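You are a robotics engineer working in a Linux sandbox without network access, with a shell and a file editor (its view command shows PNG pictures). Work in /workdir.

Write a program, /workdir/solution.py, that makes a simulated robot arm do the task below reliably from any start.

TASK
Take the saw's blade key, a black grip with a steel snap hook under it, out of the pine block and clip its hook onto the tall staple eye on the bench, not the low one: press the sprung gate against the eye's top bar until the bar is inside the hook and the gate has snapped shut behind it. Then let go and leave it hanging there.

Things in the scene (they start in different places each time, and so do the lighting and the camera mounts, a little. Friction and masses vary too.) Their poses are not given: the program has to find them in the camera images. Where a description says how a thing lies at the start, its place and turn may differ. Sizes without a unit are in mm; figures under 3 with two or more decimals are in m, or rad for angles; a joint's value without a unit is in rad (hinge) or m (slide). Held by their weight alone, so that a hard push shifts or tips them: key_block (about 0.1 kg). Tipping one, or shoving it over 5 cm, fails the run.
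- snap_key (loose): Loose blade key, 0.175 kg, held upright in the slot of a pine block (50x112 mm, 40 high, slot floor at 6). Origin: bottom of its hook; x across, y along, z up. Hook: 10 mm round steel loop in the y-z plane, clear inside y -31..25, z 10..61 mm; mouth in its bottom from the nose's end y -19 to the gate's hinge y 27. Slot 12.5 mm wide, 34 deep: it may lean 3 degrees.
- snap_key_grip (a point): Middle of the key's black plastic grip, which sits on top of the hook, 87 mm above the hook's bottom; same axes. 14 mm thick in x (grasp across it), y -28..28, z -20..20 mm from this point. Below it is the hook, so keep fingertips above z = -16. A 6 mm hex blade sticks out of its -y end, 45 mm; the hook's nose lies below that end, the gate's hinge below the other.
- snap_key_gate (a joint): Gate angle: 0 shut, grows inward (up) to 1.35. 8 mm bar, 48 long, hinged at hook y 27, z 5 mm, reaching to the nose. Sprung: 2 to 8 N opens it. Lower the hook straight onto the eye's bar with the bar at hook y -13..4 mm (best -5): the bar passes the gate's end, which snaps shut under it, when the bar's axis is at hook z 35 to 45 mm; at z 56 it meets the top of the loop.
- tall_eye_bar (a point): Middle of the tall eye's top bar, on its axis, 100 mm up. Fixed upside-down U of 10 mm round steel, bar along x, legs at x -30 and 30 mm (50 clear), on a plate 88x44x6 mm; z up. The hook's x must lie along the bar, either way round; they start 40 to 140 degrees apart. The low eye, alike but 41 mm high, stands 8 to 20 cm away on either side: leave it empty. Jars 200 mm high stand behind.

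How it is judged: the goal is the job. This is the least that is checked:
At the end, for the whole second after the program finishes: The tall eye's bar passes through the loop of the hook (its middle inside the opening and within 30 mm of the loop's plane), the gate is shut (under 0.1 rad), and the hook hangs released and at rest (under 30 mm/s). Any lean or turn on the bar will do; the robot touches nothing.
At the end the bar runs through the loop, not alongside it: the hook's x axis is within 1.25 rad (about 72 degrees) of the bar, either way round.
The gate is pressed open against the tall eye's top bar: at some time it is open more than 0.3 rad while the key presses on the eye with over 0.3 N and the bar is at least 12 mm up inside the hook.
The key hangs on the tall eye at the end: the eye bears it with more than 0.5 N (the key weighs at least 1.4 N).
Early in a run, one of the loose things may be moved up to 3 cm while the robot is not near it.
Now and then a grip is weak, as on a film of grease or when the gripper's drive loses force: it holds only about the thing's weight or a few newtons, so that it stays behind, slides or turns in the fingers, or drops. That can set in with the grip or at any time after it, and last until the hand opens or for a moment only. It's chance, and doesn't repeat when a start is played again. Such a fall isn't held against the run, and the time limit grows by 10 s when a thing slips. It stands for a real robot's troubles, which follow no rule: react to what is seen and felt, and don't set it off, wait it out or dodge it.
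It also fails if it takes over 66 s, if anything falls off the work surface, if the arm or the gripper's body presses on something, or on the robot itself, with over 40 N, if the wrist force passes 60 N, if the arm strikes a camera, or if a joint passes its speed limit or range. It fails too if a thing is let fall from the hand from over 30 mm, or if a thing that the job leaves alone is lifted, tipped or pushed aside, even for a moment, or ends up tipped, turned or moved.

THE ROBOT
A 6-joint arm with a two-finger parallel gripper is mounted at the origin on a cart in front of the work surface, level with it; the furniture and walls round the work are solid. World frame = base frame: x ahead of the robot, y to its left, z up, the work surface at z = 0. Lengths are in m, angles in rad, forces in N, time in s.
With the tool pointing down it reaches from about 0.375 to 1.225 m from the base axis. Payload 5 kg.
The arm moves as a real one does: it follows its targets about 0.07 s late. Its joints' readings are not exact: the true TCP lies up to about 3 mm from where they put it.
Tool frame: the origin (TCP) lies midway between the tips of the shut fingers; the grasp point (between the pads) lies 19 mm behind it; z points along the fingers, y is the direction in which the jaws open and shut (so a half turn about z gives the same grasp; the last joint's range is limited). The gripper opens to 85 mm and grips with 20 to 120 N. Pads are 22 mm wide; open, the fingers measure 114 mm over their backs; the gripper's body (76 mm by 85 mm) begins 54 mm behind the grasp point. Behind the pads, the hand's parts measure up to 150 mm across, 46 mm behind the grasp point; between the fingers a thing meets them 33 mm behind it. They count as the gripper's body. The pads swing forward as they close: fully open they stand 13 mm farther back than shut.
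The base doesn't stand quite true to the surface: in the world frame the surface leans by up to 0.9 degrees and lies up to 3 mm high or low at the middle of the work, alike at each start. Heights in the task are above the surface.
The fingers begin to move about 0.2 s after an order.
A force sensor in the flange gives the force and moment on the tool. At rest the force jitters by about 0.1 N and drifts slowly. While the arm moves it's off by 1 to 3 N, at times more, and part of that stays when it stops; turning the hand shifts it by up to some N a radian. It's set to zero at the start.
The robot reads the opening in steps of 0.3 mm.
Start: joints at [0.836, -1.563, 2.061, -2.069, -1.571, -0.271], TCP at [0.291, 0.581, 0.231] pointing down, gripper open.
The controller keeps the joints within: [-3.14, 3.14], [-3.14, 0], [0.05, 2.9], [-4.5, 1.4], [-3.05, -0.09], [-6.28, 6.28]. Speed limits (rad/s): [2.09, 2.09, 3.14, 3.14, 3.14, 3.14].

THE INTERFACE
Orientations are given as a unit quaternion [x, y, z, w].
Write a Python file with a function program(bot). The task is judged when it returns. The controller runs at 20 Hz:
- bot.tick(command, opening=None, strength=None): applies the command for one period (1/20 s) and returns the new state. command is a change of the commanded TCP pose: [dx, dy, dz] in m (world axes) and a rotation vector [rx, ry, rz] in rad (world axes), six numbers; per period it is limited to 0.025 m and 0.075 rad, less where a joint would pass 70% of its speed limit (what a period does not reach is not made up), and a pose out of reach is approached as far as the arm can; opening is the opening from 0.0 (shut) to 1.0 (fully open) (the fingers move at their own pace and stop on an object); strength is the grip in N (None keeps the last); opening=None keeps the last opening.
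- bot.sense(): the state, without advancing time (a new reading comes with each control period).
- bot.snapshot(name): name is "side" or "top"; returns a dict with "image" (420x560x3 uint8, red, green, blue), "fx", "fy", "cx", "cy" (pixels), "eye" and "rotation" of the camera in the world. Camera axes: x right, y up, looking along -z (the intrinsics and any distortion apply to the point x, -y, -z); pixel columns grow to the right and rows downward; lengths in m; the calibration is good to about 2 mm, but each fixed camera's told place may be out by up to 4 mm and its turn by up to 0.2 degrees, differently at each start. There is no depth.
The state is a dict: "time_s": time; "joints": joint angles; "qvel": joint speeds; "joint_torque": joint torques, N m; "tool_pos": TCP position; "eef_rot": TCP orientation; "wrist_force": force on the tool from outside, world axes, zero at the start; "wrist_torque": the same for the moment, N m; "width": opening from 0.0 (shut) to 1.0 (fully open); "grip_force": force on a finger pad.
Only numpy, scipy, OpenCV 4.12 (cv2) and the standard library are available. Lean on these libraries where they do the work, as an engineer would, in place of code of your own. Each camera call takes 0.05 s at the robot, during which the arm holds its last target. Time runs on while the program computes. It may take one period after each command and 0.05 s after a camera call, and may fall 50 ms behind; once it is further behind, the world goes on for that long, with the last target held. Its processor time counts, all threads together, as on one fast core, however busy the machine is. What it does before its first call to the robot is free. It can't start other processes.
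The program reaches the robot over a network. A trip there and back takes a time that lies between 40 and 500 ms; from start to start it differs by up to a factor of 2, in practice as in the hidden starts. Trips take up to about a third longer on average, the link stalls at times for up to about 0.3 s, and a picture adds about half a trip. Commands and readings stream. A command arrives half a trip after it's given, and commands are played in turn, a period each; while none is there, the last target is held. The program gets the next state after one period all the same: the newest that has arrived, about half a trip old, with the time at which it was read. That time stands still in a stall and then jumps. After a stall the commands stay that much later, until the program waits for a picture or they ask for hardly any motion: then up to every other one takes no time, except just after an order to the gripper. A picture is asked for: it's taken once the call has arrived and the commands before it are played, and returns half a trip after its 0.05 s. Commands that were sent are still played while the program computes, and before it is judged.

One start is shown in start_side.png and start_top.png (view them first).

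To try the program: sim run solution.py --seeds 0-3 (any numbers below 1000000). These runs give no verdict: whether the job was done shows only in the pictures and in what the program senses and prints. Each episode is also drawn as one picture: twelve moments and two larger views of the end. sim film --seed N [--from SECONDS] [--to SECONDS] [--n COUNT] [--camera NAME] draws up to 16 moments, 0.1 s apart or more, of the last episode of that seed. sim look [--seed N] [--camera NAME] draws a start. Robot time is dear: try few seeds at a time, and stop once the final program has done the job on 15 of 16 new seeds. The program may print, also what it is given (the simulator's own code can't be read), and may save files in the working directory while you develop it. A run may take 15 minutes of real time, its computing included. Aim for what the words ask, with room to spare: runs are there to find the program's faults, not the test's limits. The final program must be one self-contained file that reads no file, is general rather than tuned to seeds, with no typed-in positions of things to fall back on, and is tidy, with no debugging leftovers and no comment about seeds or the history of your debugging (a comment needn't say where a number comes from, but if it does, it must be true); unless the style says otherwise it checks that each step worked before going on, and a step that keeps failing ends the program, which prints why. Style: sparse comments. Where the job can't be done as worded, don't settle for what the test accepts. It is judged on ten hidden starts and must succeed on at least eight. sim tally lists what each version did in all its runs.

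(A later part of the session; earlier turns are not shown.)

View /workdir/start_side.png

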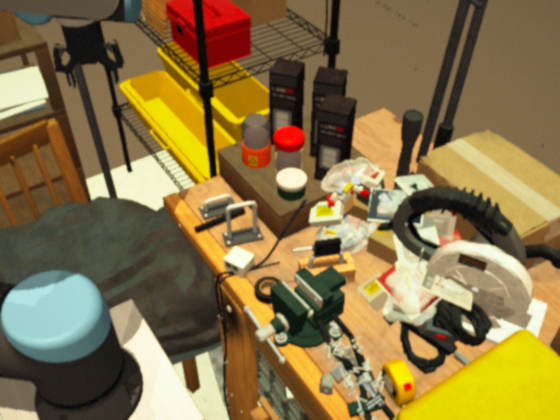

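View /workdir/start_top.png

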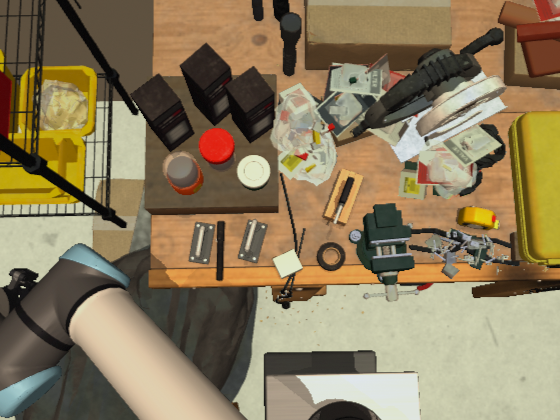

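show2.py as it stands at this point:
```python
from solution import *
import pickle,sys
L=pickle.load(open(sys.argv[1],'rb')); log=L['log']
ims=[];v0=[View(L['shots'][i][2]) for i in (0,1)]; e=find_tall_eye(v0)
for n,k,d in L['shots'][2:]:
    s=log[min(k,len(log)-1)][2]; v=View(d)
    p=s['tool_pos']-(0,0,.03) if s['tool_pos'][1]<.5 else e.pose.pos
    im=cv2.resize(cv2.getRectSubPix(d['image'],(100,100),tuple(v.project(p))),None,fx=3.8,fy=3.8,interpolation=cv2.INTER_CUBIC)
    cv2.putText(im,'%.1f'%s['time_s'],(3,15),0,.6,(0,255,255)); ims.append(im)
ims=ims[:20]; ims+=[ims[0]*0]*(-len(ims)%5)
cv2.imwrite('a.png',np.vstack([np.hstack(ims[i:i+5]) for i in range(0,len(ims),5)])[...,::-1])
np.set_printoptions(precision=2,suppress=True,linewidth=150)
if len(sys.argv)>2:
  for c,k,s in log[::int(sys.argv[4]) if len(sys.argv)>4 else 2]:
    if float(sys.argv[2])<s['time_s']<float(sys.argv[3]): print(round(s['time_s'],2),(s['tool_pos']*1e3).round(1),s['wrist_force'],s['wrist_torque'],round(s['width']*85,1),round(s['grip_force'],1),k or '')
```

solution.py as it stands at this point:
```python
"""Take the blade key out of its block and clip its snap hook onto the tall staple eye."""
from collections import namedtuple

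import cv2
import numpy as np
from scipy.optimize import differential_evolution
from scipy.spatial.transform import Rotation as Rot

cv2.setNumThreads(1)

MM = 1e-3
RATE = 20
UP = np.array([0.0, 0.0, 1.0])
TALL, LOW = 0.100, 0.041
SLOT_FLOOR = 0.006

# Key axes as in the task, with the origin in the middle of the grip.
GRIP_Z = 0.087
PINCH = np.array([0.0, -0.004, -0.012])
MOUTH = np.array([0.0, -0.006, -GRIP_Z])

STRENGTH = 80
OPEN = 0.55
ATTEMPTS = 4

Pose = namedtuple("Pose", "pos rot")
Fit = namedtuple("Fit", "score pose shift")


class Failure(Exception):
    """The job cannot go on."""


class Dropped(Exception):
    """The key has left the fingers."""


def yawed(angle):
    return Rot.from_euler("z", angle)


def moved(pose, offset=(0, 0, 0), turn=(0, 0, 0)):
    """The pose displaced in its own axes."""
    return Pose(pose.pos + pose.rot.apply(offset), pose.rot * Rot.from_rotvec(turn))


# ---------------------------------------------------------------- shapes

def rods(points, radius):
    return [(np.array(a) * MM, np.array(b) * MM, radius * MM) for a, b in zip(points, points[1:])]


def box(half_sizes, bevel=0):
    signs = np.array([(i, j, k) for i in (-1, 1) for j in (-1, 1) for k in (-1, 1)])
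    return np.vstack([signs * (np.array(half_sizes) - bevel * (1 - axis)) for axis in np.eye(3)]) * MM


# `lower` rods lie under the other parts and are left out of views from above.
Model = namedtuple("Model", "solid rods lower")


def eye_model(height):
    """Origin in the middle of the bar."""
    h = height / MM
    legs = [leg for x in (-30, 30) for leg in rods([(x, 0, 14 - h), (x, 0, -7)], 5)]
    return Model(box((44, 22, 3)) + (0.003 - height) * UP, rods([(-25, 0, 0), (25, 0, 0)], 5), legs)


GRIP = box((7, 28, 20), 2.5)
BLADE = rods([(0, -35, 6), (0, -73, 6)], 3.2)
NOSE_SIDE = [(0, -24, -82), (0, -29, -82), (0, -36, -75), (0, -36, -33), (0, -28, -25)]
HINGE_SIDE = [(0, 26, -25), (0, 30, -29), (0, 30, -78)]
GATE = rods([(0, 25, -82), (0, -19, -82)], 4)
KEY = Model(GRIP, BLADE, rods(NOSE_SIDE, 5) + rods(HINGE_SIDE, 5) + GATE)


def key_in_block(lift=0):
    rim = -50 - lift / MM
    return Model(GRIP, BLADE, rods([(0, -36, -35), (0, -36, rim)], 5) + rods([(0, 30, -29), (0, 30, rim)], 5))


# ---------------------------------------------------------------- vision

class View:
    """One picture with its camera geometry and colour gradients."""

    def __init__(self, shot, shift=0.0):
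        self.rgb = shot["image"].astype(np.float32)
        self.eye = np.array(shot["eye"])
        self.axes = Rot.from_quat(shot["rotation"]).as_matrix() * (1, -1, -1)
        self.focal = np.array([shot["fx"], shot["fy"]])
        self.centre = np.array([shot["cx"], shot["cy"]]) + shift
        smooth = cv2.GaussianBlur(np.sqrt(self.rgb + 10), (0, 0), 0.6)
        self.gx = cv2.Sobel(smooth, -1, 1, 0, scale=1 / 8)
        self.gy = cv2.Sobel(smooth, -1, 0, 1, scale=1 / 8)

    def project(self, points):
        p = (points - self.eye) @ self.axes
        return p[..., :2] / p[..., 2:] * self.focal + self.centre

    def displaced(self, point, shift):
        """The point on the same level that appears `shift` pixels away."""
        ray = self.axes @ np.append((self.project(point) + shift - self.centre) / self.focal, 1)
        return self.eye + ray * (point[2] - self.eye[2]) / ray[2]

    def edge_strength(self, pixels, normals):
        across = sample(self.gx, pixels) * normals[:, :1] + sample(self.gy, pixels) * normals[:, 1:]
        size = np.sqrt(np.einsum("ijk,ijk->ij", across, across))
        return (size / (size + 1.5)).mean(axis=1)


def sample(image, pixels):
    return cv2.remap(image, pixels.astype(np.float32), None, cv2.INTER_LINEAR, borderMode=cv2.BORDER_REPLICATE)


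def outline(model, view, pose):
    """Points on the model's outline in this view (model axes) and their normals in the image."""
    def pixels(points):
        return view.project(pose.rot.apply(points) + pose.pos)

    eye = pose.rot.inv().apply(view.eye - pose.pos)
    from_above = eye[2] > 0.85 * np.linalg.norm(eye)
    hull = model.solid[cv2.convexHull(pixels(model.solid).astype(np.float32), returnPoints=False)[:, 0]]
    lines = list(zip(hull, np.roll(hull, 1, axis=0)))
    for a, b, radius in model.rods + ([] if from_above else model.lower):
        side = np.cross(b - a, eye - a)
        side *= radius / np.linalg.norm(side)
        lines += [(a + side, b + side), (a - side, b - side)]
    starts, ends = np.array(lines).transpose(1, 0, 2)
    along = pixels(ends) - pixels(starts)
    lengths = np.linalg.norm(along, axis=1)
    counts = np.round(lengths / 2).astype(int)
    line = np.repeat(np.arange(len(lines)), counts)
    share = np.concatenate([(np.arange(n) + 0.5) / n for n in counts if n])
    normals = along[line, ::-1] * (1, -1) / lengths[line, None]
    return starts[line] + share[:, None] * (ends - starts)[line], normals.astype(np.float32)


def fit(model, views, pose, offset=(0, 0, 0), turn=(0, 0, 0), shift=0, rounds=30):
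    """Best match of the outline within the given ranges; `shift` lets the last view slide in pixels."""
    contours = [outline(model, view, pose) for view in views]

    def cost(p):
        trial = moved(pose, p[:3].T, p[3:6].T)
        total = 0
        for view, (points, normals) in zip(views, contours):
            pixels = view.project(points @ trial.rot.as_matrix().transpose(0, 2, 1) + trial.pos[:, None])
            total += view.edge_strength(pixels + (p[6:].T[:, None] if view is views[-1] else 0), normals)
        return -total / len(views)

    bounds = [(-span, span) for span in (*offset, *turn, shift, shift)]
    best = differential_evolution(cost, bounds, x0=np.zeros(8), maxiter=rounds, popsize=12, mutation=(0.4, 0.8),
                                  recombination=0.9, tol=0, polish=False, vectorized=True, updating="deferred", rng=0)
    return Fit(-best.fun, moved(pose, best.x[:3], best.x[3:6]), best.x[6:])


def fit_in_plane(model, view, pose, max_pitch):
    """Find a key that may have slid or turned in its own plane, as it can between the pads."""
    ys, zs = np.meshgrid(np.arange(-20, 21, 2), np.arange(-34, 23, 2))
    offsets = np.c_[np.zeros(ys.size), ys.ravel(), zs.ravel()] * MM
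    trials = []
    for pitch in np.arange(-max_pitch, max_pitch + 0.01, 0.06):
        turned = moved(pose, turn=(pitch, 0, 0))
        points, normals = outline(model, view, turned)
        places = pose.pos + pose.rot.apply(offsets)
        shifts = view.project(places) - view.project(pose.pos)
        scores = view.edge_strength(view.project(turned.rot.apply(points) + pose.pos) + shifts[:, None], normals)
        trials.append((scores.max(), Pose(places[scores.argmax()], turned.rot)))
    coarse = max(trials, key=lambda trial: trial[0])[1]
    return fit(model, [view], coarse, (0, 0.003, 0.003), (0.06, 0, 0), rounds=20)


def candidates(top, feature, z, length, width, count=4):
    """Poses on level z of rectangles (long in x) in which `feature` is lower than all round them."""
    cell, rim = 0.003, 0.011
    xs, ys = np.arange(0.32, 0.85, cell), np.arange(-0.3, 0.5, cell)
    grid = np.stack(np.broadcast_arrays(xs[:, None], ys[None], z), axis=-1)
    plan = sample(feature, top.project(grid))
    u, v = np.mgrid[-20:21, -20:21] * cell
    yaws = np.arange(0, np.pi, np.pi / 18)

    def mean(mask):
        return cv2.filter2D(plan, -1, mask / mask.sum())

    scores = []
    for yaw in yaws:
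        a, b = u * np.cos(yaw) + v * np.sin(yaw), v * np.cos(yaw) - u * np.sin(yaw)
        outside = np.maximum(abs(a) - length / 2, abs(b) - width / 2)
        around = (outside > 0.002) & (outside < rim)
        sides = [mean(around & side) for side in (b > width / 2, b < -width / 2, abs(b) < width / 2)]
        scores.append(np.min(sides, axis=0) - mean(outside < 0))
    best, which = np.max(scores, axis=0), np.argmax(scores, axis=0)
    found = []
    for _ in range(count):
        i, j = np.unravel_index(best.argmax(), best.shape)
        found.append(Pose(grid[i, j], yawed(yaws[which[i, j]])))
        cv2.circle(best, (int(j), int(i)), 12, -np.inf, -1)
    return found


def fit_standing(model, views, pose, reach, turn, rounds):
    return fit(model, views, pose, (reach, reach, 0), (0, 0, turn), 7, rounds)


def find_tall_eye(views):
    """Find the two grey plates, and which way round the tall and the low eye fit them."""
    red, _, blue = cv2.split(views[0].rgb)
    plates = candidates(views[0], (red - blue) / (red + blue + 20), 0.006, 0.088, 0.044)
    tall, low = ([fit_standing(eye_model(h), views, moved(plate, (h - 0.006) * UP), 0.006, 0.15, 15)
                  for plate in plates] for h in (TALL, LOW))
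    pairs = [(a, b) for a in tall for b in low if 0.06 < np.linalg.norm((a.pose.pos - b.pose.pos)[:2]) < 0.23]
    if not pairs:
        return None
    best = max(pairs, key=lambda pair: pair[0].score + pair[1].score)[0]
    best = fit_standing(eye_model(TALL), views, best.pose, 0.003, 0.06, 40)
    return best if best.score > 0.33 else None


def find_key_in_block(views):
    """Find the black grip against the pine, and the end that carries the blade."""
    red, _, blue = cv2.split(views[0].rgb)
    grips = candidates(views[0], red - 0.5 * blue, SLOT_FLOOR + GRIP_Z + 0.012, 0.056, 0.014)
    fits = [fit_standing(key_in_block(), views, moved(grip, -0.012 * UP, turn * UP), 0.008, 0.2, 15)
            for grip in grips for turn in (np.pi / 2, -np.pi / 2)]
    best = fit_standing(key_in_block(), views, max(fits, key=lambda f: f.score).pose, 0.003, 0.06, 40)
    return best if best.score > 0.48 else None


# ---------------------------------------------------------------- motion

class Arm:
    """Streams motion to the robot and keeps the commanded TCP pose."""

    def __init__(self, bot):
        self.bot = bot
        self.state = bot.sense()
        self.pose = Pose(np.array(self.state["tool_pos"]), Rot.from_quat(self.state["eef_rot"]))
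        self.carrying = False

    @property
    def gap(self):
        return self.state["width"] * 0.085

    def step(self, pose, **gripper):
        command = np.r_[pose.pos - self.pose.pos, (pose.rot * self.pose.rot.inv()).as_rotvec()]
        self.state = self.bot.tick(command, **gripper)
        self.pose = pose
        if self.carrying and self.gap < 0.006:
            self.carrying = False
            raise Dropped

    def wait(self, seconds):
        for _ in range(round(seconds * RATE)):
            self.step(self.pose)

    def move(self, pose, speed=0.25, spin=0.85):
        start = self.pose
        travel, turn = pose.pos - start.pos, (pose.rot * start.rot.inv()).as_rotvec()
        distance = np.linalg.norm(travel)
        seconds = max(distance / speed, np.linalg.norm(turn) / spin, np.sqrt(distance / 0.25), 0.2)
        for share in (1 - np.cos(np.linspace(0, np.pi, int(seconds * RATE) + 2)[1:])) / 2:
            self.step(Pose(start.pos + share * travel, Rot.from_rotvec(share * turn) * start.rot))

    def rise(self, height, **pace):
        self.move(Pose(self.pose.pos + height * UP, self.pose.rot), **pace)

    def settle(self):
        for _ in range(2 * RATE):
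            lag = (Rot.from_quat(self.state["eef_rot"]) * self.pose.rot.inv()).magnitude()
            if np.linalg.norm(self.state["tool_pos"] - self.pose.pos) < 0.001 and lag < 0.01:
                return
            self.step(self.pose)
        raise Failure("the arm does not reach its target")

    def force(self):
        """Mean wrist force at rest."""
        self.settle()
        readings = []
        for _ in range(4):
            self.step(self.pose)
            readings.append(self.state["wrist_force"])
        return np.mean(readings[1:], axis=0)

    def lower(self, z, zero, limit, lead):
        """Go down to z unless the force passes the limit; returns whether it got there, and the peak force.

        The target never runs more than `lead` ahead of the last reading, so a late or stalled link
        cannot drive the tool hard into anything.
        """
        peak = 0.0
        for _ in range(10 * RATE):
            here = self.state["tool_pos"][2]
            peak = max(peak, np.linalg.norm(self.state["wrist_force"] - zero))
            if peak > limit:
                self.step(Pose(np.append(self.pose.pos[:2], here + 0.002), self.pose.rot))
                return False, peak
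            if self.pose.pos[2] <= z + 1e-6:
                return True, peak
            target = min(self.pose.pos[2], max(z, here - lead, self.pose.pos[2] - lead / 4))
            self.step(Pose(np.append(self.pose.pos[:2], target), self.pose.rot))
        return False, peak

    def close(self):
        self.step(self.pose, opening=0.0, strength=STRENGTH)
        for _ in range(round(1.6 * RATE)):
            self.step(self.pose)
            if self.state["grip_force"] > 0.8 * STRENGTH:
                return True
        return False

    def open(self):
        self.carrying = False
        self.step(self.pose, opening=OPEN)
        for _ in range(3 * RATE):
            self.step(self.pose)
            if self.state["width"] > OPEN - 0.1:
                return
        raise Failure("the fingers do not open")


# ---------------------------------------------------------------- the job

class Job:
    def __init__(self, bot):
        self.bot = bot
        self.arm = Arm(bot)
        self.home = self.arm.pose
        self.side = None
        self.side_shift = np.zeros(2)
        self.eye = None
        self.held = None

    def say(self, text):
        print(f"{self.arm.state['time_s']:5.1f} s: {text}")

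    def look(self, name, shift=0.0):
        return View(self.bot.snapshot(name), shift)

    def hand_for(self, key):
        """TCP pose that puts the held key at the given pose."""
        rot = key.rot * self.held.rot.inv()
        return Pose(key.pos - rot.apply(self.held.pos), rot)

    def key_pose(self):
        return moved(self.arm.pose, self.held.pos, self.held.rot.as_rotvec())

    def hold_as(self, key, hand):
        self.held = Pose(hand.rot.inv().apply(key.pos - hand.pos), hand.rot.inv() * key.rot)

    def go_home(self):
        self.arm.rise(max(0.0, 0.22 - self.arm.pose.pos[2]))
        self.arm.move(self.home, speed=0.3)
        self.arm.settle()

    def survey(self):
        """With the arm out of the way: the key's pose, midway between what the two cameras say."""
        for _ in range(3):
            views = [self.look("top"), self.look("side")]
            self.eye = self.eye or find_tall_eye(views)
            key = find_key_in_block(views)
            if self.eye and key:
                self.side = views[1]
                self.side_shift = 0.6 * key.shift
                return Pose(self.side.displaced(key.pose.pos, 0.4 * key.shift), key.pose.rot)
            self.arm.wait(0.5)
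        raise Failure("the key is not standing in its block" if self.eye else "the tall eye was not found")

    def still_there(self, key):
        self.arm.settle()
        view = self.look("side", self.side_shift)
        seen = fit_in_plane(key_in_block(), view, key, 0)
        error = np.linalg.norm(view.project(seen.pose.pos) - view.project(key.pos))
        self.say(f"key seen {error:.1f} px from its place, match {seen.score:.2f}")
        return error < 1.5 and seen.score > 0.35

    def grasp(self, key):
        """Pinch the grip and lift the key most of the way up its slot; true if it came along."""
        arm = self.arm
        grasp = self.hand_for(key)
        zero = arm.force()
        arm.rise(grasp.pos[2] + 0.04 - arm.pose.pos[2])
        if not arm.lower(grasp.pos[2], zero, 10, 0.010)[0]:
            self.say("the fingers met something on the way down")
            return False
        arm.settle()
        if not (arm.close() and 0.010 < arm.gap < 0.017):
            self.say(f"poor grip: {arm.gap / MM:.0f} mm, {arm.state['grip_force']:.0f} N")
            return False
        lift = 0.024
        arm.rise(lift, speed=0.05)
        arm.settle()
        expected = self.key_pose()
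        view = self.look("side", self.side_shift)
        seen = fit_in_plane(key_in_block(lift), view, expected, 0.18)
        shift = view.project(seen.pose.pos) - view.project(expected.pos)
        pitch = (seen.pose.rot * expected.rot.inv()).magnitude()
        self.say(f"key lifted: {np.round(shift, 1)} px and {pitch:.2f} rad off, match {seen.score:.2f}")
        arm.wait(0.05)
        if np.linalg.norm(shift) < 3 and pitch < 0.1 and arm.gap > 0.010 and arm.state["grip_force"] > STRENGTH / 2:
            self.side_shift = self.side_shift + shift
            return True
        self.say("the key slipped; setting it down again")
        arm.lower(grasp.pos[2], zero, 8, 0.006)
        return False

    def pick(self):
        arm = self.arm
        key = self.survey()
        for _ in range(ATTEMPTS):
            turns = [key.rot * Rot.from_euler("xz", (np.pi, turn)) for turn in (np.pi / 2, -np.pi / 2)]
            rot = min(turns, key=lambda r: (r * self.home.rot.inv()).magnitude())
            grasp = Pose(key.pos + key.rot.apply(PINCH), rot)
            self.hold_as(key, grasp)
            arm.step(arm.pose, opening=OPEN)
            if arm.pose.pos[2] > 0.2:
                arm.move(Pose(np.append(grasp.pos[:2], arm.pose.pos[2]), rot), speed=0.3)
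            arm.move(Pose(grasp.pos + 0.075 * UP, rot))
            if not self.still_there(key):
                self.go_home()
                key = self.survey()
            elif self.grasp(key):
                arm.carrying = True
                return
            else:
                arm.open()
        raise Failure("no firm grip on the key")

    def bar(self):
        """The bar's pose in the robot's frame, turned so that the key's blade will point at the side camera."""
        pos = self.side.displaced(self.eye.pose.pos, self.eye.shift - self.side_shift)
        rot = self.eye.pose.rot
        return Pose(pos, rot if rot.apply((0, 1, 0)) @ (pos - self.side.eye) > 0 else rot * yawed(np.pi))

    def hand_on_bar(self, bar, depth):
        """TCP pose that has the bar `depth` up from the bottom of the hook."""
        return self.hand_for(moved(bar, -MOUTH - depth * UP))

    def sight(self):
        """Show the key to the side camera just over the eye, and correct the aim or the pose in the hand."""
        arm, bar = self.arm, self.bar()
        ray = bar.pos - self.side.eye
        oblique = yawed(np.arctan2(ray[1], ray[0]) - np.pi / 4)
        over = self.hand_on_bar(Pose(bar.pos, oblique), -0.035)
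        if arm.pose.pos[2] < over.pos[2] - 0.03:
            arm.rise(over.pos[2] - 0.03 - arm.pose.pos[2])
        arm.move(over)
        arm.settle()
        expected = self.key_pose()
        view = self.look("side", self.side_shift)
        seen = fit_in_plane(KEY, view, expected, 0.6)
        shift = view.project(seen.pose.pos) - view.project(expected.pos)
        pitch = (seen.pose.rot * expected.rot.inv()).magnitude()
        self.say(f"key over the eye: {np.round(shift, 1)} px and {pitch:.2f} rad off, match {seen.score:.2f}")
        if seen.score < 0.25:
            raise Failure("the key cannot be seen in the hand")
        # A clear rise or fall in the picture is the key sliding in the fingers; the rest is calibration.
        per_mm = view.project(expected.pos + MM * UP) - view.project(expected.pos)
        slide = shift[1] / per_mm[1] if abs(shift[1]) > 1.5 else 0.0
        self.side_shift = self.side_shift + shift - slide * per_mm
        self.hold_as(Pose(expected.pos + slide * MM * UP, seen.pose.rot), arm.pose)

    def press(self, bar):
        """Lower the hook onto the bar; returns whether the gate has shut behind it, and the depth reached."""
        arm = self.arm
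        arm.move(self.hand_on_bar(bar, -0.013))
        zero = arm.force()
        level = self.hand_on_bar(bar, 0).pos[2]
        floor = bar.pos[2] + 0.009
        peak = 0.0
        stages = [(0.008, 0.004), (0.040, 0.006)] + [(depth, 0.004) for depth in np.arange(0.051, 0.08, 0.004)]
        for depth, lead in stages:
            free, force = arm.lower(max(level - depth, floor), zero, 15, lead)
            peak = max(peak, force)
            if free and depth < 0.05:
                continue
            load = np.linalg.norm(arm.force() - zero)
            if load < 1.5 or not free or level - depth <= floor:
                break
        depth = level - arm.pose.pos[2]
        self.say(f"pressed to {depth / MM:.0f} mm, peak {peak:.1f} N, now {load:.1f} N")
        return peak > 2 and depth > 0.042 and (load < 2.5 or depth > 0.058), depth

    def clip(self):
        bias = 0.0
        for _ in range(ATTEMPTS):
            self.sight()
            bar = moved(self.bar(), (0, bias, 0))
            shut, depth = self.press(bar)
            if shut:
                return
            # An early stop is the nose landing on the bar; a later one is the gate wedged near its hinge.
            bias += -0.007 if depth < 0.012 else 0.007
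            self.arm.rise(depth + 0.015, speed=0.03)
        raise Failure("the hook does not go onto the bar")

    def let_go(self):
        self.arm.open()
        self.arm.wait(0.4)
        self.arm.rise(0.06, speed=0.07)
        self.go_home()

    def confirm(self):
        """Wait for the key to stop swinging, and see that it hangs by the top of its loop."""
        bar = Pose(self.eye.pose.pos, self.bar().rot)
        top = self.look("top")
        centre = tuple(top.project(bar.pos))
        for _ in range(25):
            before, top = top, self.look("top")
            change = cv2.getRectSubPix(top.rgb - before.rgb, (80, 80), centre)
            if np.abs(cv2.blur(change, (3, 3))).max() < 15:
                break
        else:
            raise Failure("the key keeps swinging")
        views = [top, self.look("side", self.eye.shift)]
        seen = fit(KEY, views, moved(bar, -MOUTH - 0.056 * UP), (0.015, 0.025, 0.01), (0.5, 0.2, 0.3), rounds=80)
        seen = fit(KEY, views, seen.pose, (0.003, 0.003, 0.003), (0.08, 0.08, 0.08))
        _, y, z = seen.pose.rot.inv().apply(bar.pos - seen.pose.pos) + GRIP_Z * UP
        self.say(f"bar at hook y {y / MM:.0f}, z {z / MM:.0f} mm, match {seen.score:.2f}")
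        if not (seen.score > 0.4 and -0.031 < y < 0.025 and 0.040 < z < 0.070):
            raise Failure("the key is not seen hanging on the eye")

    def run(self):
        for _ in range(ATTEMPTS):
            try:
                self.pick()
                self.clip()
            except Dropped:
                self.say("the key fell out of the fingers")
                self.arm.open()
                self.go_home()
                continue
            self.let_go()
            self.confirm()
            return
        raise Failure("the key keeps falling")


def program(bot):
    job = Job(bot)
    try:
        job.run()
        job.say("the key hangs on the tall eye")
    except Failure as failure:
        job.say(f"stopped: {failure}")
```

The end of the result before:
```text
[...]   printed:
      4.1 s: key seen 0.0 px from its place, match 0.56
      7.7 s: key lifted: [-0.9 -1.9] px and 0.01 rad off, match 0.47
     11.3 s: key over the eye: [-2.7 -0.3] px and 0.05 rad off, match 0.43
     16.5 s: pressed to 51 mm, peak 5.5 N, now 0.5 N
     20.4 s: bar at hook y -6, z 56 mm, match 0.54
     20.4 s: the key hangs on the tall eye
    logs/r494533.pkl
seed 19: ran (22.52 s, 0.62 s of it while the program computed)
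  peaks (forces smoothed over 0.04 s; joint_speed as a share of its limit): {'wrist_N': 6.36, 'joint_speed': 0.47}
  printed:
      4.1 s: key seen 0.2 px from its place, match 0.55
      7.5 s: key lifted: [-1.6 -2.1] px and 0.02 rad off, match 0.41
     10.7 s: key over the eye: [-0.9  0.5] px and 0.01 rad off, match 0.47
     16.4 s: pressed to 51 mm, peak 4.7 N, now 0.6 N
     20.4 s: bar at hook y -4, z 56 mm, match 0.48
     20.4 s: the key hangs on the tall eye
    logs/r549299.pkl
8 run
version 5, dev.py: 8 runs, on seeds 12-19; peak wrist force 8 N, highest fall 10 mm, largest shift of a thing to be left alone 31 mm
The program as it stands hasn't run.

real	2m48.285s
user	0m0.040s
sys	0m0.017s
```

```bash
cd /workdir; cat > diff.py <<'E'
import pickle,sys,cv2,numpy as np
ims=[]
for f in sys.argv[1:]:
    L=pickle.load(open('logs/r%s.pkl'%f,'rb')); t=[d['image'] for n,k,d in L['shots'] if n=='top']
    a,b=t[0][120:310,130:440],t[-1][120:310,130:440]
    im=np.dstack([a.mean(2),b.mean(2),b.mean(2)]).astype(np.uint8); im=cv2.resize(im,None,fx=1.6,fy=1.6); cv2.putText(im,f,(3,15),0,.6,(0,255,255)); ims.append(im)
ims+=[ims[0]*0]*(-len(ims)%4)
cv2.imwrite('a.png',np.vstack([np.hstack(ims[i:i+4]) for i in range(0,len(ims),4)])[...,::-1])
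E
python3 diff.py 143004 453027 759097 139395 432200 549924 494533 549299 465830 980168 924631 516236
```

View /workdir/a.png

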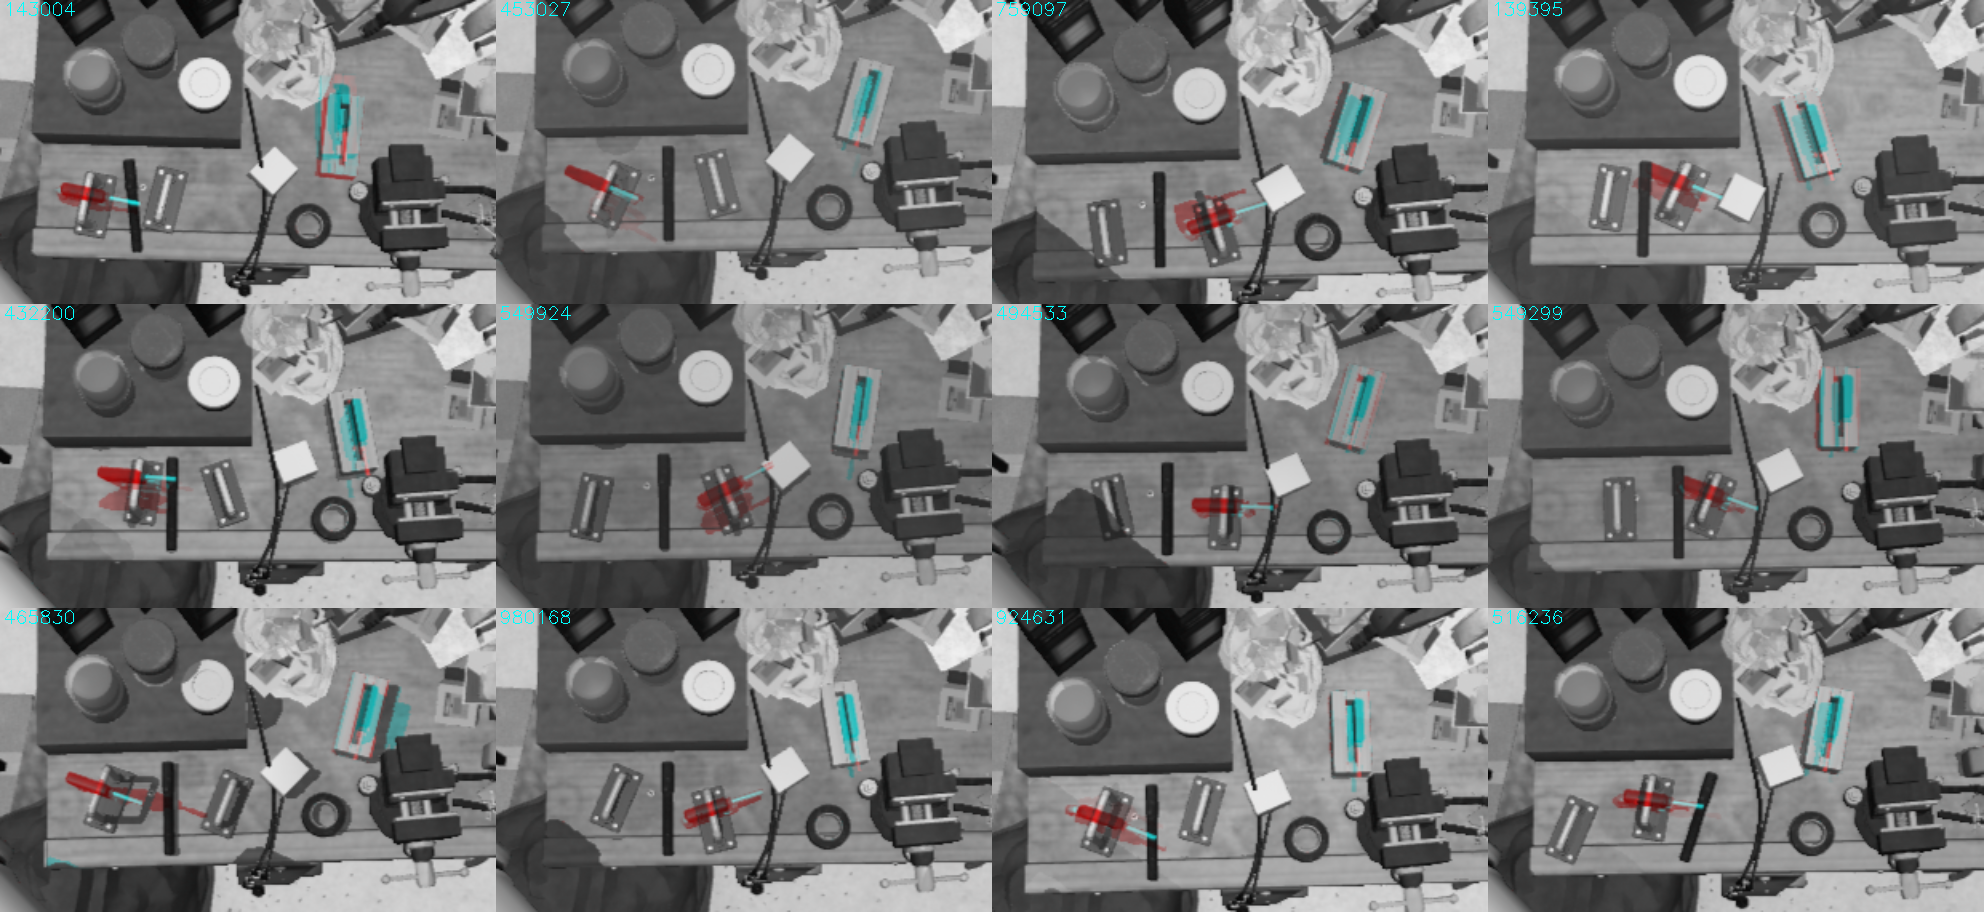

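```bash
cd /workdir; python3 show2.py logs/r143004.pkl 5.6 9.2 1; sim film --seed 12 --from 6.2 --to 9.2 --n 16 --camera side
```

View /workdir/a.png

```text
5.64 [533.2  -5.7  96.8] [ 0.21  2.58 -0.47] [-0.1   0.02  0.02] 46.7 0.0 
5.69 [533.3  -5.8  94.9] [ 0.14  2.03 -0.4 ] [-0.08 -0.    0.02] 46.7 0.0 
5.74 [533.3  -5.8  92.7] [ 0.02  2.59 -0.29] [-0.12  0.    0.02] 46.7 0.0 
5.78 [533.2  -5.7  90.8] [0.18 2.32 0.43] [-0.09 -0.01  0.03] 46.7 0.0 
5.81 [533.2  -5.7  89.8] [-0.14  2.34  0.44] [-0.08 -0.02  0.04] 46.7 0.0 
5.88 [533.2  -5.7  87. ] [0.63 1.79 0.55] [-0.08 -0.    0.03] 46.7 0.0 
5.93 [533.2  -5.7  85.1] [0.56 2.45 0.69] [-0.1   0.01  0.01] 46.7 0.0 
5.97 [533.2  -5.7  83.4] [0.7  2.55 0.44] [-0.1   0.03  0.01] 46.7 0.0 
6.03 [533.2  -5.7  81.7] [ 0.09  2.58 -0.62] [-0.12  0.02  0.01] 46.7 0.0 
6.09 [533.1  -5.7  80.9] [0.66 2.29 0.42] [-0.11  0.04  0.02] 46.7 0.0 {'opening': 0.0, 'strength': 80}
6.12 [533.1  -5.7  80.9] [0.81 2.39 0.45] [-0.1   0.03 -0.01] 46.7 0.0 
6.18 [533.2  -5.7  80.9] [0.63 2.48 0.5 ] [-0.09  0.02  0.01] 46.7 0.0 
6.24 [533.2  -5.8  81. ] [0.46 2.47 0.56] [-0.11  0.02  0.01] 46.7 0.0 
6.28 [533.2  -5.7  81. ] [0.51 2.45 0.34] [-0.1   0.02  0.  ] 46.7 0.0 
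6.34 [533.2  -5.7  81. ] [0.48 2.29 0.37] [-0.11  0.03 -0.  ] 46.7 0.0 
6.39 [533.2  -5.7  81. ] [0.65 2.29 0.4 ] [-0.1   0.03  0.  ] 45.3 0.0 
6.44 [533.2  -5.7  81. ] [0.62 2.14 0.29] [-0.1   0.03  0.01] 38.6 0.0 
6.48 [533.2  -5.7  81. ] [0.75 2.29 0.54] [-0.09  0.03  0.01] 32.2 0.0 
6.53 [533.2  -5.7  81. ] [0.67 2.45 0.28] [-0.1   0.02  0.  ] 24.9 0.0 
6.57 [533.2  -5.7  81. ] [0.59 2.29 0.33] [-0.09  0.04  0.  ] 19.9 0.0 
6.62 [533.3  -6.   81.1] [-3.29 -8.24  4.83] [-3.27  1.29 -0.35] 12.9 77.6 
6.68 [533.3  -6.2  81.2] [-2.44 -4.66  3.64] [-2.4   0.92 -0.16] 12.9 77.5 
6.74 [533.3  -6.2  81.2] [-2.33 -4.46  3.72] [-2.32  0.91 -0.18] 12.9 77.5 
6.78 [533.3  -6.2  81.2] [-2.41 -4.27  3.82] [-2.32  0.9  -0.17] 12.9 77.5 
6.83 [533.3  -6.2  81.3] [-1.32 -3.71  0.56] [-2.05  0.62 -0.22] 12.9 77.5 
6.89 [533.   -6.   81.8] [-0.02 -0.94 -4.44] [-1.31  0.29 -0.19] 12.9 77.5 
6.94 [532.8  -5.9  83.4] [ 0.64 -1.63 -5.12] [-1.56  0.23 -0.25] 12.9 77.5 
6.97 [532.8  -5.9  84.6] [ 1.12 -1.03 -5.21] [-1.56  0.31 -0.23] 12.9 77.5 
7.03 [532.8  -5.9  88. ] [ 0.14 -1.39 -5.04] [-1.44  0.32 -0.2 ] 12.9 77.5 
7.03 [532.8  -5.9  88. ] [ 0.14 -1.39 -5.04] [-1.44  0.32 -0.2 ] 12.9 77.5 
7.14 [532.9  -5.8  96.5] [-0.55 -0.83 -3.96] [-1.08  0.11 -0.14] 12.9 77.8 
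7.18 [533.1  -5.9  98.9] [-1.09 -0.46 -1.77] [-0.99  0.22 -0.1 ] 12.9 77.8 
7.23 [533.2  -5.9 100.4] [ 0.66 -0.34 -4.75] [-0.97 -0.17 -0.13] 12.9 77.8 
7.28 [533.1  -5.8 101.9] [ 0.18 -0.46 -4.2 ] [-1.01 -0.11 -0.14] 12.9 77.8 
7.33 [533.1  -5.8 103.9] [ 0.17 -0.38 -3.25] [-0.87 -0.07 -0.1 ] 12.9 77.8 
7.38 [533.2  -5.9 104.7] [ 0.58  0.   -2.86] [-0.84 -0.09 -0.09] 12.9 77.8 
7.7 [533.1  -5.8 104.9] [ 1.14 -0.3  -3.42] [-0.86 -0.27 -0.12] 12.9 77.8 
7.75 [533.2  -5.8 104.9] [ 0.78 -0.2  -3.45] [-0.85 -0.27 -0.12] 12.9 77.8 
7.8 [533.1  -5.8 104.9] [ 0.83 -0.19 -3.37] [-0.86 -0.28 -0.13] 12.9 77.8 
7.83 [533.1  -5.8 104.9] [ 0.87 -0.51 -3.32] [-0.86 -0.29 -0.11] 12.9 77.8 
7.88 [533.   -5.8 105.3] [ 1.31 -0.41 -4.57] [-0.94 -0.21 -0.15] 12.9 77.8 
7.95 [532.8  -5.7 108.3] [ 0.73 -0.58 -6.25] [-1.16 -0.12 -0.15] 12.9 77.6 
8.0 [532.7  -5.7 113.5] [ 0.8  -0.78 -6.59] [-1.14 -0.1  -0.16] 12.9 77.5 
8.04 [532.6  -5.7 119.7] [ 0.25  0.18 -5.89] [-1.   -0.1  -0.14] 12.9 77.5 
8.1 [532.8  -5.7 130.5] [-0.32  0.72 -4.49] [-0.74 -0.11 -0.09] 12.9 77.9 
8.14 [532.9  -5.7 139.2] [-0.26  0.91 -3.54] [-0.33 -0.11 -0.01] 12.9 78.0 
8.19 [533.1  -5.7 149.8] [ 0.43  2.86 -1.98] [-0.11  0.03  0.02] 12.9 78.1 
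8.25 [533.3  -5.8 161.3] [ 1.63  0.02 -0.72] [-0.66 -0.06  0.02] 12.9 80.2 
8.29 [533.4  -5.8 168.3] [ 0.11  0.57 -0.69] [-0.29  0.    0.04] 12.9 80.7 
8.35 [533.5  -5.8 175.7] [0.03 2.25 0.05] [-0.12  0.02  0.04] 12.9 81.9 
8.39 [533.6  -5.8 178.7] [ 0.94  1.64 -0.18] [-0.12  0.03  0.  ] 12.9 81.9 
8.44 [533.5  -5.6 180.1] [ 0.43  2.   -0.77] [-0.16 -0.01  0.02] 12.9 81.9 
8.49 [533.1  -5.  180.3] [ 0.61  2.57 -1.89] [-0.12  0.03  0.01] 12.9 81.9 
8.55 [532.5  -3.7 180.2] [ 0.15  2.02 -1.65] [-0.18 -0.    0.01] 12.9 81.9 
8.6 [531.7  -1.8 180.3] [ 0.15  1.29 -1.73] [-0.16 -0.02  0.02] 12.9 81.9 
8.64 [530.8   0.5 180.5] [ 0.64  1.81 -1.5 ] [-0.16 -0.01 -0.01] 12.9 81.9 
8.7 [529.2   4.6 180.8] [ 0.6   1.36 -1.28] [-0.14 -0.01 -0.  ] 12.9 81.9 
8.75 [527.5   8.9 181.2] [ 0.95  2.42 -1.86] [-0.14 -0.02  0.02] 12.9 81.8 
8.79 [525.9  13.1 181.6] [ 0.89  1.6  -1.24] [-0.15 -0.01  0.  ] 12.9 81.8 
8.84 [523.7  18.7 182.1] [-0.41  1.57 -1.6 ] [-0.12 -0.07  0.05] 12.9 81.8 
8.9 [520.9  26.2 182.8] [-0.36  0.74 -1.01] [-0.15 -0.02  0.01] 12.9 81.8 
8.95 [518.1  33.3 183.4] [-0.06 -0.38 -1.72] [-0.11 -0.01  0.01] 12.9 81.8 
8.99 [515.6  39.6 184. ] [ 0.19  1.35 -0.97] [-0.13 -0.02 -0.01] 12.9 81.8 
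9.04 [512.5  47.8 184.8] [ 1.18  1.32 -0.39] [-0.11 -0.04  0.02] 12.9 81.8 
9.09 [509.2  56.5 185.6] [ 0.57  0.31 -1.48] [-0.09 -0.02  0.  ] 12.9 81.8 
9.12 [507.4  61.  186. ] [ 0.41  0.07 -2.13] [-0.13 -0.02  0.01] 12.9 81.8 
picture: /workdir/pics/part_0_12.png
```

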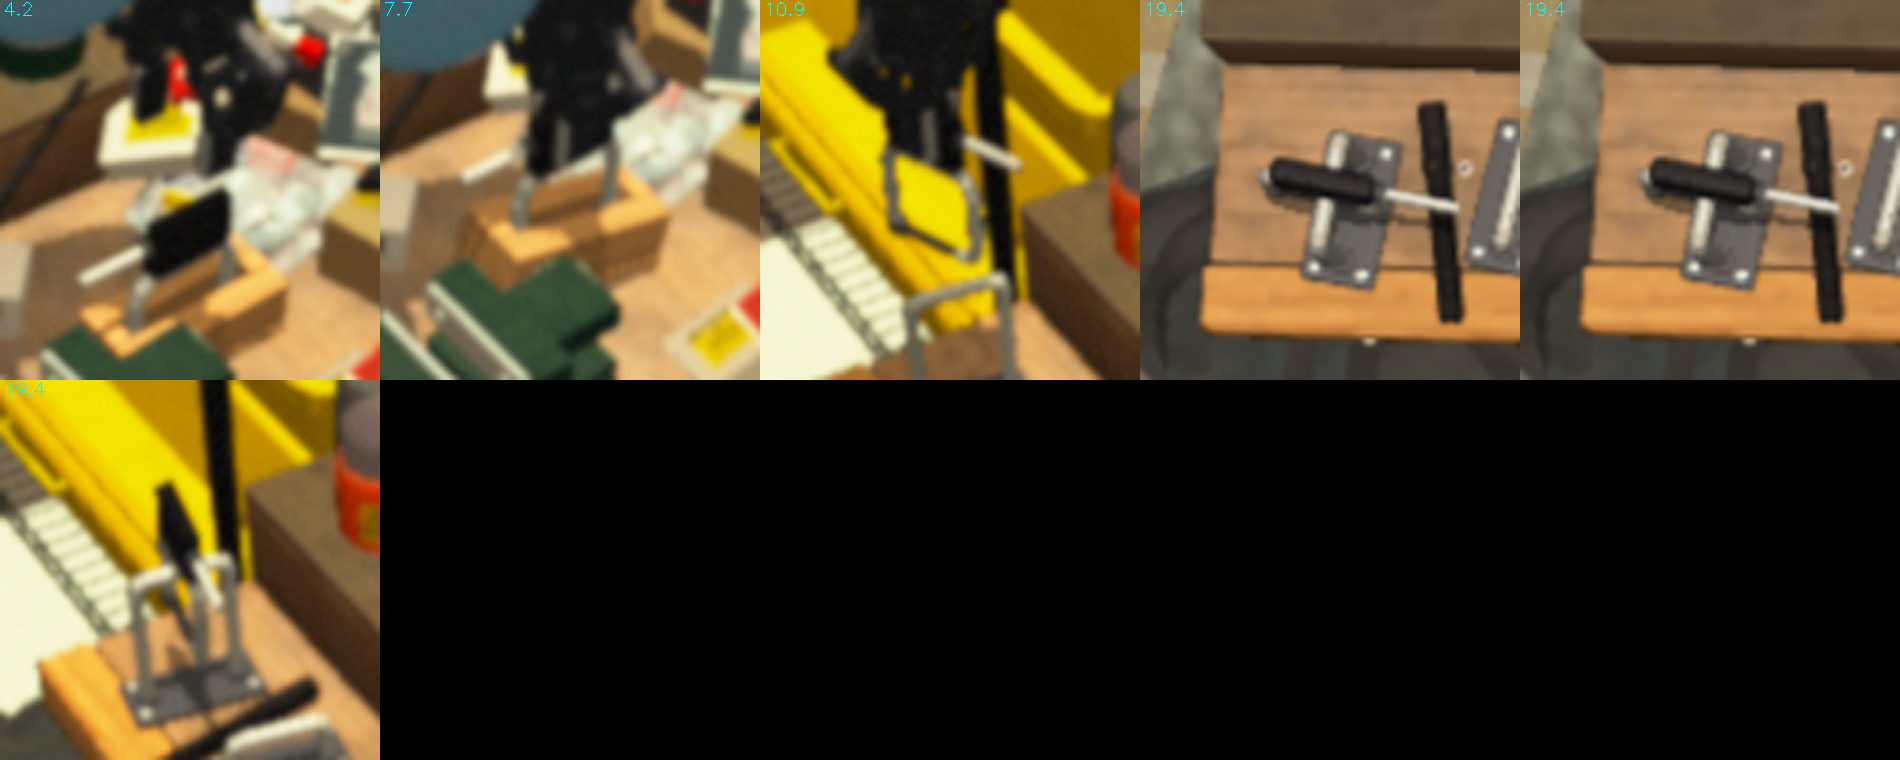

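```bash
cd /workdir; cat > lat.py <<'E'
from solution import *
import pickle,glob,sys
np.set_printoptions(precision=2,suppress=True,linewidth=170)
for f in (sys.argv[1:] or sorted(glob.glob('logs/r*.pkl'))):
    L=pickle.load(open(f,'rb')); log=L['log']
    i=[j for j,(c,k,s) in enumerate(log) if k.get('opening')==0][0]
    R=Rot.from_quat(log[i][2]['eef_rot']); jaw=R.apply([0,1,0]); jaw*=np.sign(jaw[1])
    T=np.array([s['wrist_torque'] for c,k,s in log]); F=np.array([s['wrist_force'] for c,k,s in log])
    t0=T[i:i+5].mean(0); lat=np.cross(UP,T-t0)@jaw/.3
    j=[k for n,k,d in L['shots']][3]
    v=[View(L['shots'][n][2]) for n in (0,1)]; k=find_key_in_block(v)
    print(f[5:12],k.shift,lat[i+9:j+1:2], 'Fz',(F[j:j+3,2].mean()-F[i:i+5,2].mean()).round(2))
E
python3 lat.py
```

```text
r139395 [0.78 0.67] [-0.21 -2.1  -1.79 -0.03 -0.24 -0.24 -0.05 -0.06 -0.03  0.08  0.  ] Fz -2.23
r143004 [-1.01  0.49] [  0.01 -10.38  -7.27  -6.4   -4.83  -4.4   -3.24  -2.93  -2.57  -2.55] Fz -3.87
r432200 [ 1.05 -0.93] [-0.   -3.31  1.87  1.78 -0.13  0.05 -0.11  0.18 -0.04] Fz -1.99
r453027 [-1.2   0.81] [ 0.01 -3.3   0.85  0.89 -0.14 -0.1  -0.01  0.02 -0.01 -0.02] Fz -2.12
r465830 [-1.25 -1.48] [-0.05 -1.64 -1.6  -0.48 -0.29  0.01  0.03  0.04  0.03] Fz -2.26
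r494533 [0.14 0.3 ] [-0.71  2.38 -0.88 -0.74 -0.01  0.01  0.01 -0.1  -0.1 ] Fz -1.78
r516236 [ 0.67 -0.97] [-0.02 -0.12 -3.   -3.12 -1.9  -0.45 -0.2   0.03  0.08 -0.07 -0.05] Fz -2.13
r549299 [1.34 1.18] [ 0.02 -2.25 -1.55 -0.66 -0.34 -0.03  0.04  0.05 -0.07] Fz -2.55
r549924 [2.23 1.73] [-0.01 -0.01 -1.59 -1.5  -1.49 -0.16 -0.05 -0.04 -0.05  0.09] Fz -1.97
r759097 [1.92 2.12] [ 0.02 -8.84 -1.92 -1.97 -0.33 -0.18 -0.09  0.03 -0.03  0.04] Fz -2.74
r924631 [2.91 0.21] [ 0.03  0.01 -1.23 -1.3  -1.27 -0.48 -0.36 -0.03 -0.02  0.1   0.09] Fz -2.41
r980168 [ 0.63 -0.35] [-0.07 -1.35 -0.72 -0.76  0.04  0.07 -0.02  0.02 -0.04] Fz -2.81
```

```bash
cd /workdir; python3 - <<'E'
s=open('solution.py').read()
s=s.replace('''    def close(self):''','''    def draw_up(self, height, zero_torque):
        """Lift while giving way to sideways load, so that the key does not bind in its slot."""
        z = self.pose.pos[2] + height
        for _ in range(3 * RATE):
            push = np.cross(UP, self.state["wrist_torque"] - zero_torque) / SENSOR_TO_SLOT
            load = np.linalg.norm(push)
            give = push / load * 0.00025 if load > 0.3 else np.zeros(3)
            climb = min(0.0015 if load < 1.2 else 0.0002, z - self.pose.pos[2])
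            self.step(Pose(self.pose.pos + give + climb * UP, self.pose.rot))
            if climb < 1e-6 and load < 1.2:
                return True
        return False

    def close(self):''')
s=s.replace("ATTEMPTS = 4\n","ATTEMPTS = 4\nSENSOR_TO_SLOT = 0.3\n")
s=s.replace('''        arm.settle()
        if not (arm.close()''','''        arm.settle()
        zero_torque = arm.state["wrist_torque"]
        if not (arm.close()''')
s=s.replace("        arm.rise(lift, speed=0.05)\n","        free = arm.draw_up(lift, zero_torque)\n")
s=s.replace('''        if np.linalg.norm(shift) < 3 and pitch < 0.1 and arm.gap > 0.010 and arm.state["grip_force"] > STRENGTH / 2:
''','''        in_place = np.linalg.norm(shift) < 4.5 and shift[1] < 2.5 and pitch < 0.12
        if free and in_place and arm.gap > 0.010 and arm.state["grip_force"] > STRENGTH / 2:
''')
s=s.replace('"the key slipped; setting it down again"','"the key slipped or binds; setting it down again"')
s=s.replace("slide = shift[1] / per_mm[1] if abs(shift[1]) > 1.5 else 0.0","slide = shift[1] / per_mm[1] * shift[1] ** 2 / (shift[1] ** 2 + 4)")
s=s.replace('''    def let_go(self):
        self.arm.open()
        self.arm.wait(0.4)
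        self.arm.rise(0.06, speed=0.07)
        self.go_home()

    def confirm(self):
        """Wait for the key to stop swinging, and see that it hangs by the top of its loop."""''','''    def let_go(self):
        self.arm.open()
        self.arm.wait(0.4)
        self.arm.rise(0.06, speed=0.07)
        self.go_home()

    def hangs(self):
        """Wait for the key to stop swinging, and see whether it hangs by the top of its loop."""''')
a=s.index("        if not (seen.score > 0.4 and"); b=s.index("def program(")
s=s[:a]+'''        return seen.score > 0.42 and -0.031 < y < 0.025 and 0.040 < z < 0.070

    def run(self):
        for _ in range(ATTEMPTS):
            self.pick()
            try:
                self.clip()
            except Dropped:
                self.say("the key fell out of the fingers")
            self.let_go()
            if self.hangs():
                return
        raise Failure("the key does not stay on the eye")


'''+s[b:]
s=s.replace('"the key is not standing in its block" if','"the key is neither on the eye nor in its block" if')
open('solution.py','w').write(s)
E
cat solution.py rec_tail.py > dev.py; time sim run dev.py --seeds 12,20-26 | grep -v drawn; sim tally | tail -2
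```

```text
seed 12: ran (22.37 s, 0.81 s of it while the program computed)
  peaks (forces smoothed over 0.04 s; joint_speed as a share of its limit): {'wrist_N': 8.12, 'joint_speed': 0.47}
  printed:
      4.2 s: key seen 0.3 px from its place, match 0.61
      8.4 s: key lifted: [-1.  -1.7] px and 0.02 rad off, match 0.47
     11.6 s: key over the eye: [-2.4  1.5] px and 0.01 rad off, match 0.60
     16.7 s: pressed to 51 mm, peak 5.0 N, now 0.7 N
     20.2 s: bar at hook y -12, z 62 mm, match 0.59
     20.2 s: the key hangs on the tall eye
    logs/r143004b.pkl
seed 20: ran (24.44 s, 0.69 s of it while the program computed)
  peaks (forces smoothed over 0.04 s; joint_speed as a share of its limit): {'wrist_N': 6.53, 'joint_speed': 0.48}
  printed:
      4.2 s: key seen 0.1 px from its place, match 0.60
      8.4 s: key lifted: [-0.5 -0.2] px and 0.08 rad off, match 0.52
     12.0 s: key over the eye: [0.1 0.9] px and 0.06 rad off, match 0.51
     18.0 s: pressed to 51 mm, peak 6.7 N, now 0.4 N
     22.1 s: bar at hook y -5, z 56 mm, match 0.53
     22.1 s: the key hangs on the tall eye
    logs/r525484.pkl
seed 21: ran (23.77 s, 0.77 s of it while the program computed)
  peaks (forces smoothed over 0.04 s; joint_speed as a share of its limit): {'wrist_N': 5.24, 'joint_speed': 0.47}
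  printed:
      4.2 s: key seen 0.3 px from its place, match 0.55
      8.5 s: key lifted: [-1.2 -0.8] px and 0.04 rad off, match 0.44
     11.8 s: key over the eye: [-1.2  0.1] px and 0.02 rad off, match 0.40
     17.4 s: pressed to 51 mm, peak 5.2 N, now 0.3 N
     21.5 s: bar at hook y -5, z 55 mm, match 0.48
     21.5 s: the key hangs on the tall eye
    logs/r126164.pkl
seed 22: ran (24.16 s, 0.48 s of it while the program computed)
  peaks (forces smoothed over 0.04 s; joint_speed as a share of its limit): {'wrist_N': 5.32, 'joint_speed': 0.47}
  printed:
      3.9 s: key seen 0.3 px from its place, match 0.50
      8.7 s: key lifted: [-0.2  0.3] px and 0.02 rad off, match 0.43
     12.4 s: key over the eye: [-2.4 -0.5] px and 0.04 rad off, match 0.49
     18.1 s: pressed to 51 mm, peak 5.2 N, now 0.4 N
     21.9 s: bar at hook y -8, z 54 mm, match 0.55
     21.9 s: the key hangs on the tall eye
    logs/r791166.pkl
seed 23: ran (25.13 s, 0.82 s of it while the program computed)
  peaks (forces smoothed over 0.04 s; joint_speed as a share of its limit): {'wrist_N': 5.58, 'joint_speed': 0.49}
  printed:
      4.3 s: key seen 0.2 px from its place, match 0.57
      8.7 s: key lifted: [-0.2 -1. ] px and 0.04 rad off, match 0.48
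     12.3 s: key over the eye: [-2.2  1.9] px and 0.04 rad off, match 0.57
     18.9 s: pressed to 51 mm, peak 5.4 N, now 0.2 N
     22.7 s: bar at hook y -8, z 56 mm, match 0.55
     22.7 s: the key hangs on the tall eye
    logs/r701064.pkl
seed 24: ran (23.15 s, 0.62 s of it while the program computed)
  peaks (forces smoothed over 0.04 s; joint_speed as a share of its limit): {'wrist_N': 5.54, 'joint_speed': 0.47}
  printed:
      3.9 s: key seen 0.5 px from its place, match 0.55
      8.1 s: key lifted: [-1. -2.] px and 0.03 rad off, match 0.49
     11.6 s: key over the eye: [-4.1  1.5] px and 0.03 rad off, match 0.60
     17.0 s: pressed to 51 mm, peak 5.3 N, now 0.3 N
     20.6 s: bar at hook y -5, z 57 mm, match 0.58
     20.6 s: the key hangs on the tall eye
    logs/r713124.pkl
seed 25: ran (24.63 s, 0.57 s of it while the program computed)
  peaks (forces smoothed over 0.04 s; joint_speed as a share of its limit): {'wrist_N': 5.81, 'joint_speed': 0.5}
  printed:
      4.2 s: key seen 0.2 px from its place, match 0.49
      9.0 s: key lifted: [-0.6 -0.7] px and 0.04 rad off, match 0.39
     12.6 s: key over the eye: [-3.  -1.4] px and 0.04 rad off, match 0.41
     18.2 s: pressed to 51 mm, peak 5.8 N, now 0.5 N
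     22.3 s: bar at hook y -5, z 56 mm, match 0.46
     22.3 s: the key hangs on the tall eye
    logs/r559070.pkl
seed 26: ran (23.84 s, 0.79 s of it while the program computed)
  peaks (forces smoothed over 0.04 s; joint_speed as a share of its limit): {'wrist_N': 5.5, 'joint_speed': 0.48}
  printed:
      3.9 s: key seen 0.2 px from its place, match 0.49
      8.3 s: key lifted: [-0.3 -0.5] px and 0.03 rad off, match 0.48
     12.0 s: key over the eye: [-4.3 -0.1] px and 0.03 rad off, match 0.60
     17.9 s: pressed to 51 mm, peak 5.2 N, now 0.7 N
     21.5 s: bar at hook y -6, z 56 mm, match 0.55
     21.5 s: the key hangs on the tall eye
    logs/r915602.pkl
8 run
version 6, dev.py: 8 runs, on seeds 12,20-26; peak wrist force 8 N, highest fall 1 mm, largest shift of a thing to be left alone 2 mm
The program as it stands hasn't run.

real	2m29.120s
user	0m0.038s
sys	0m0.026s
```

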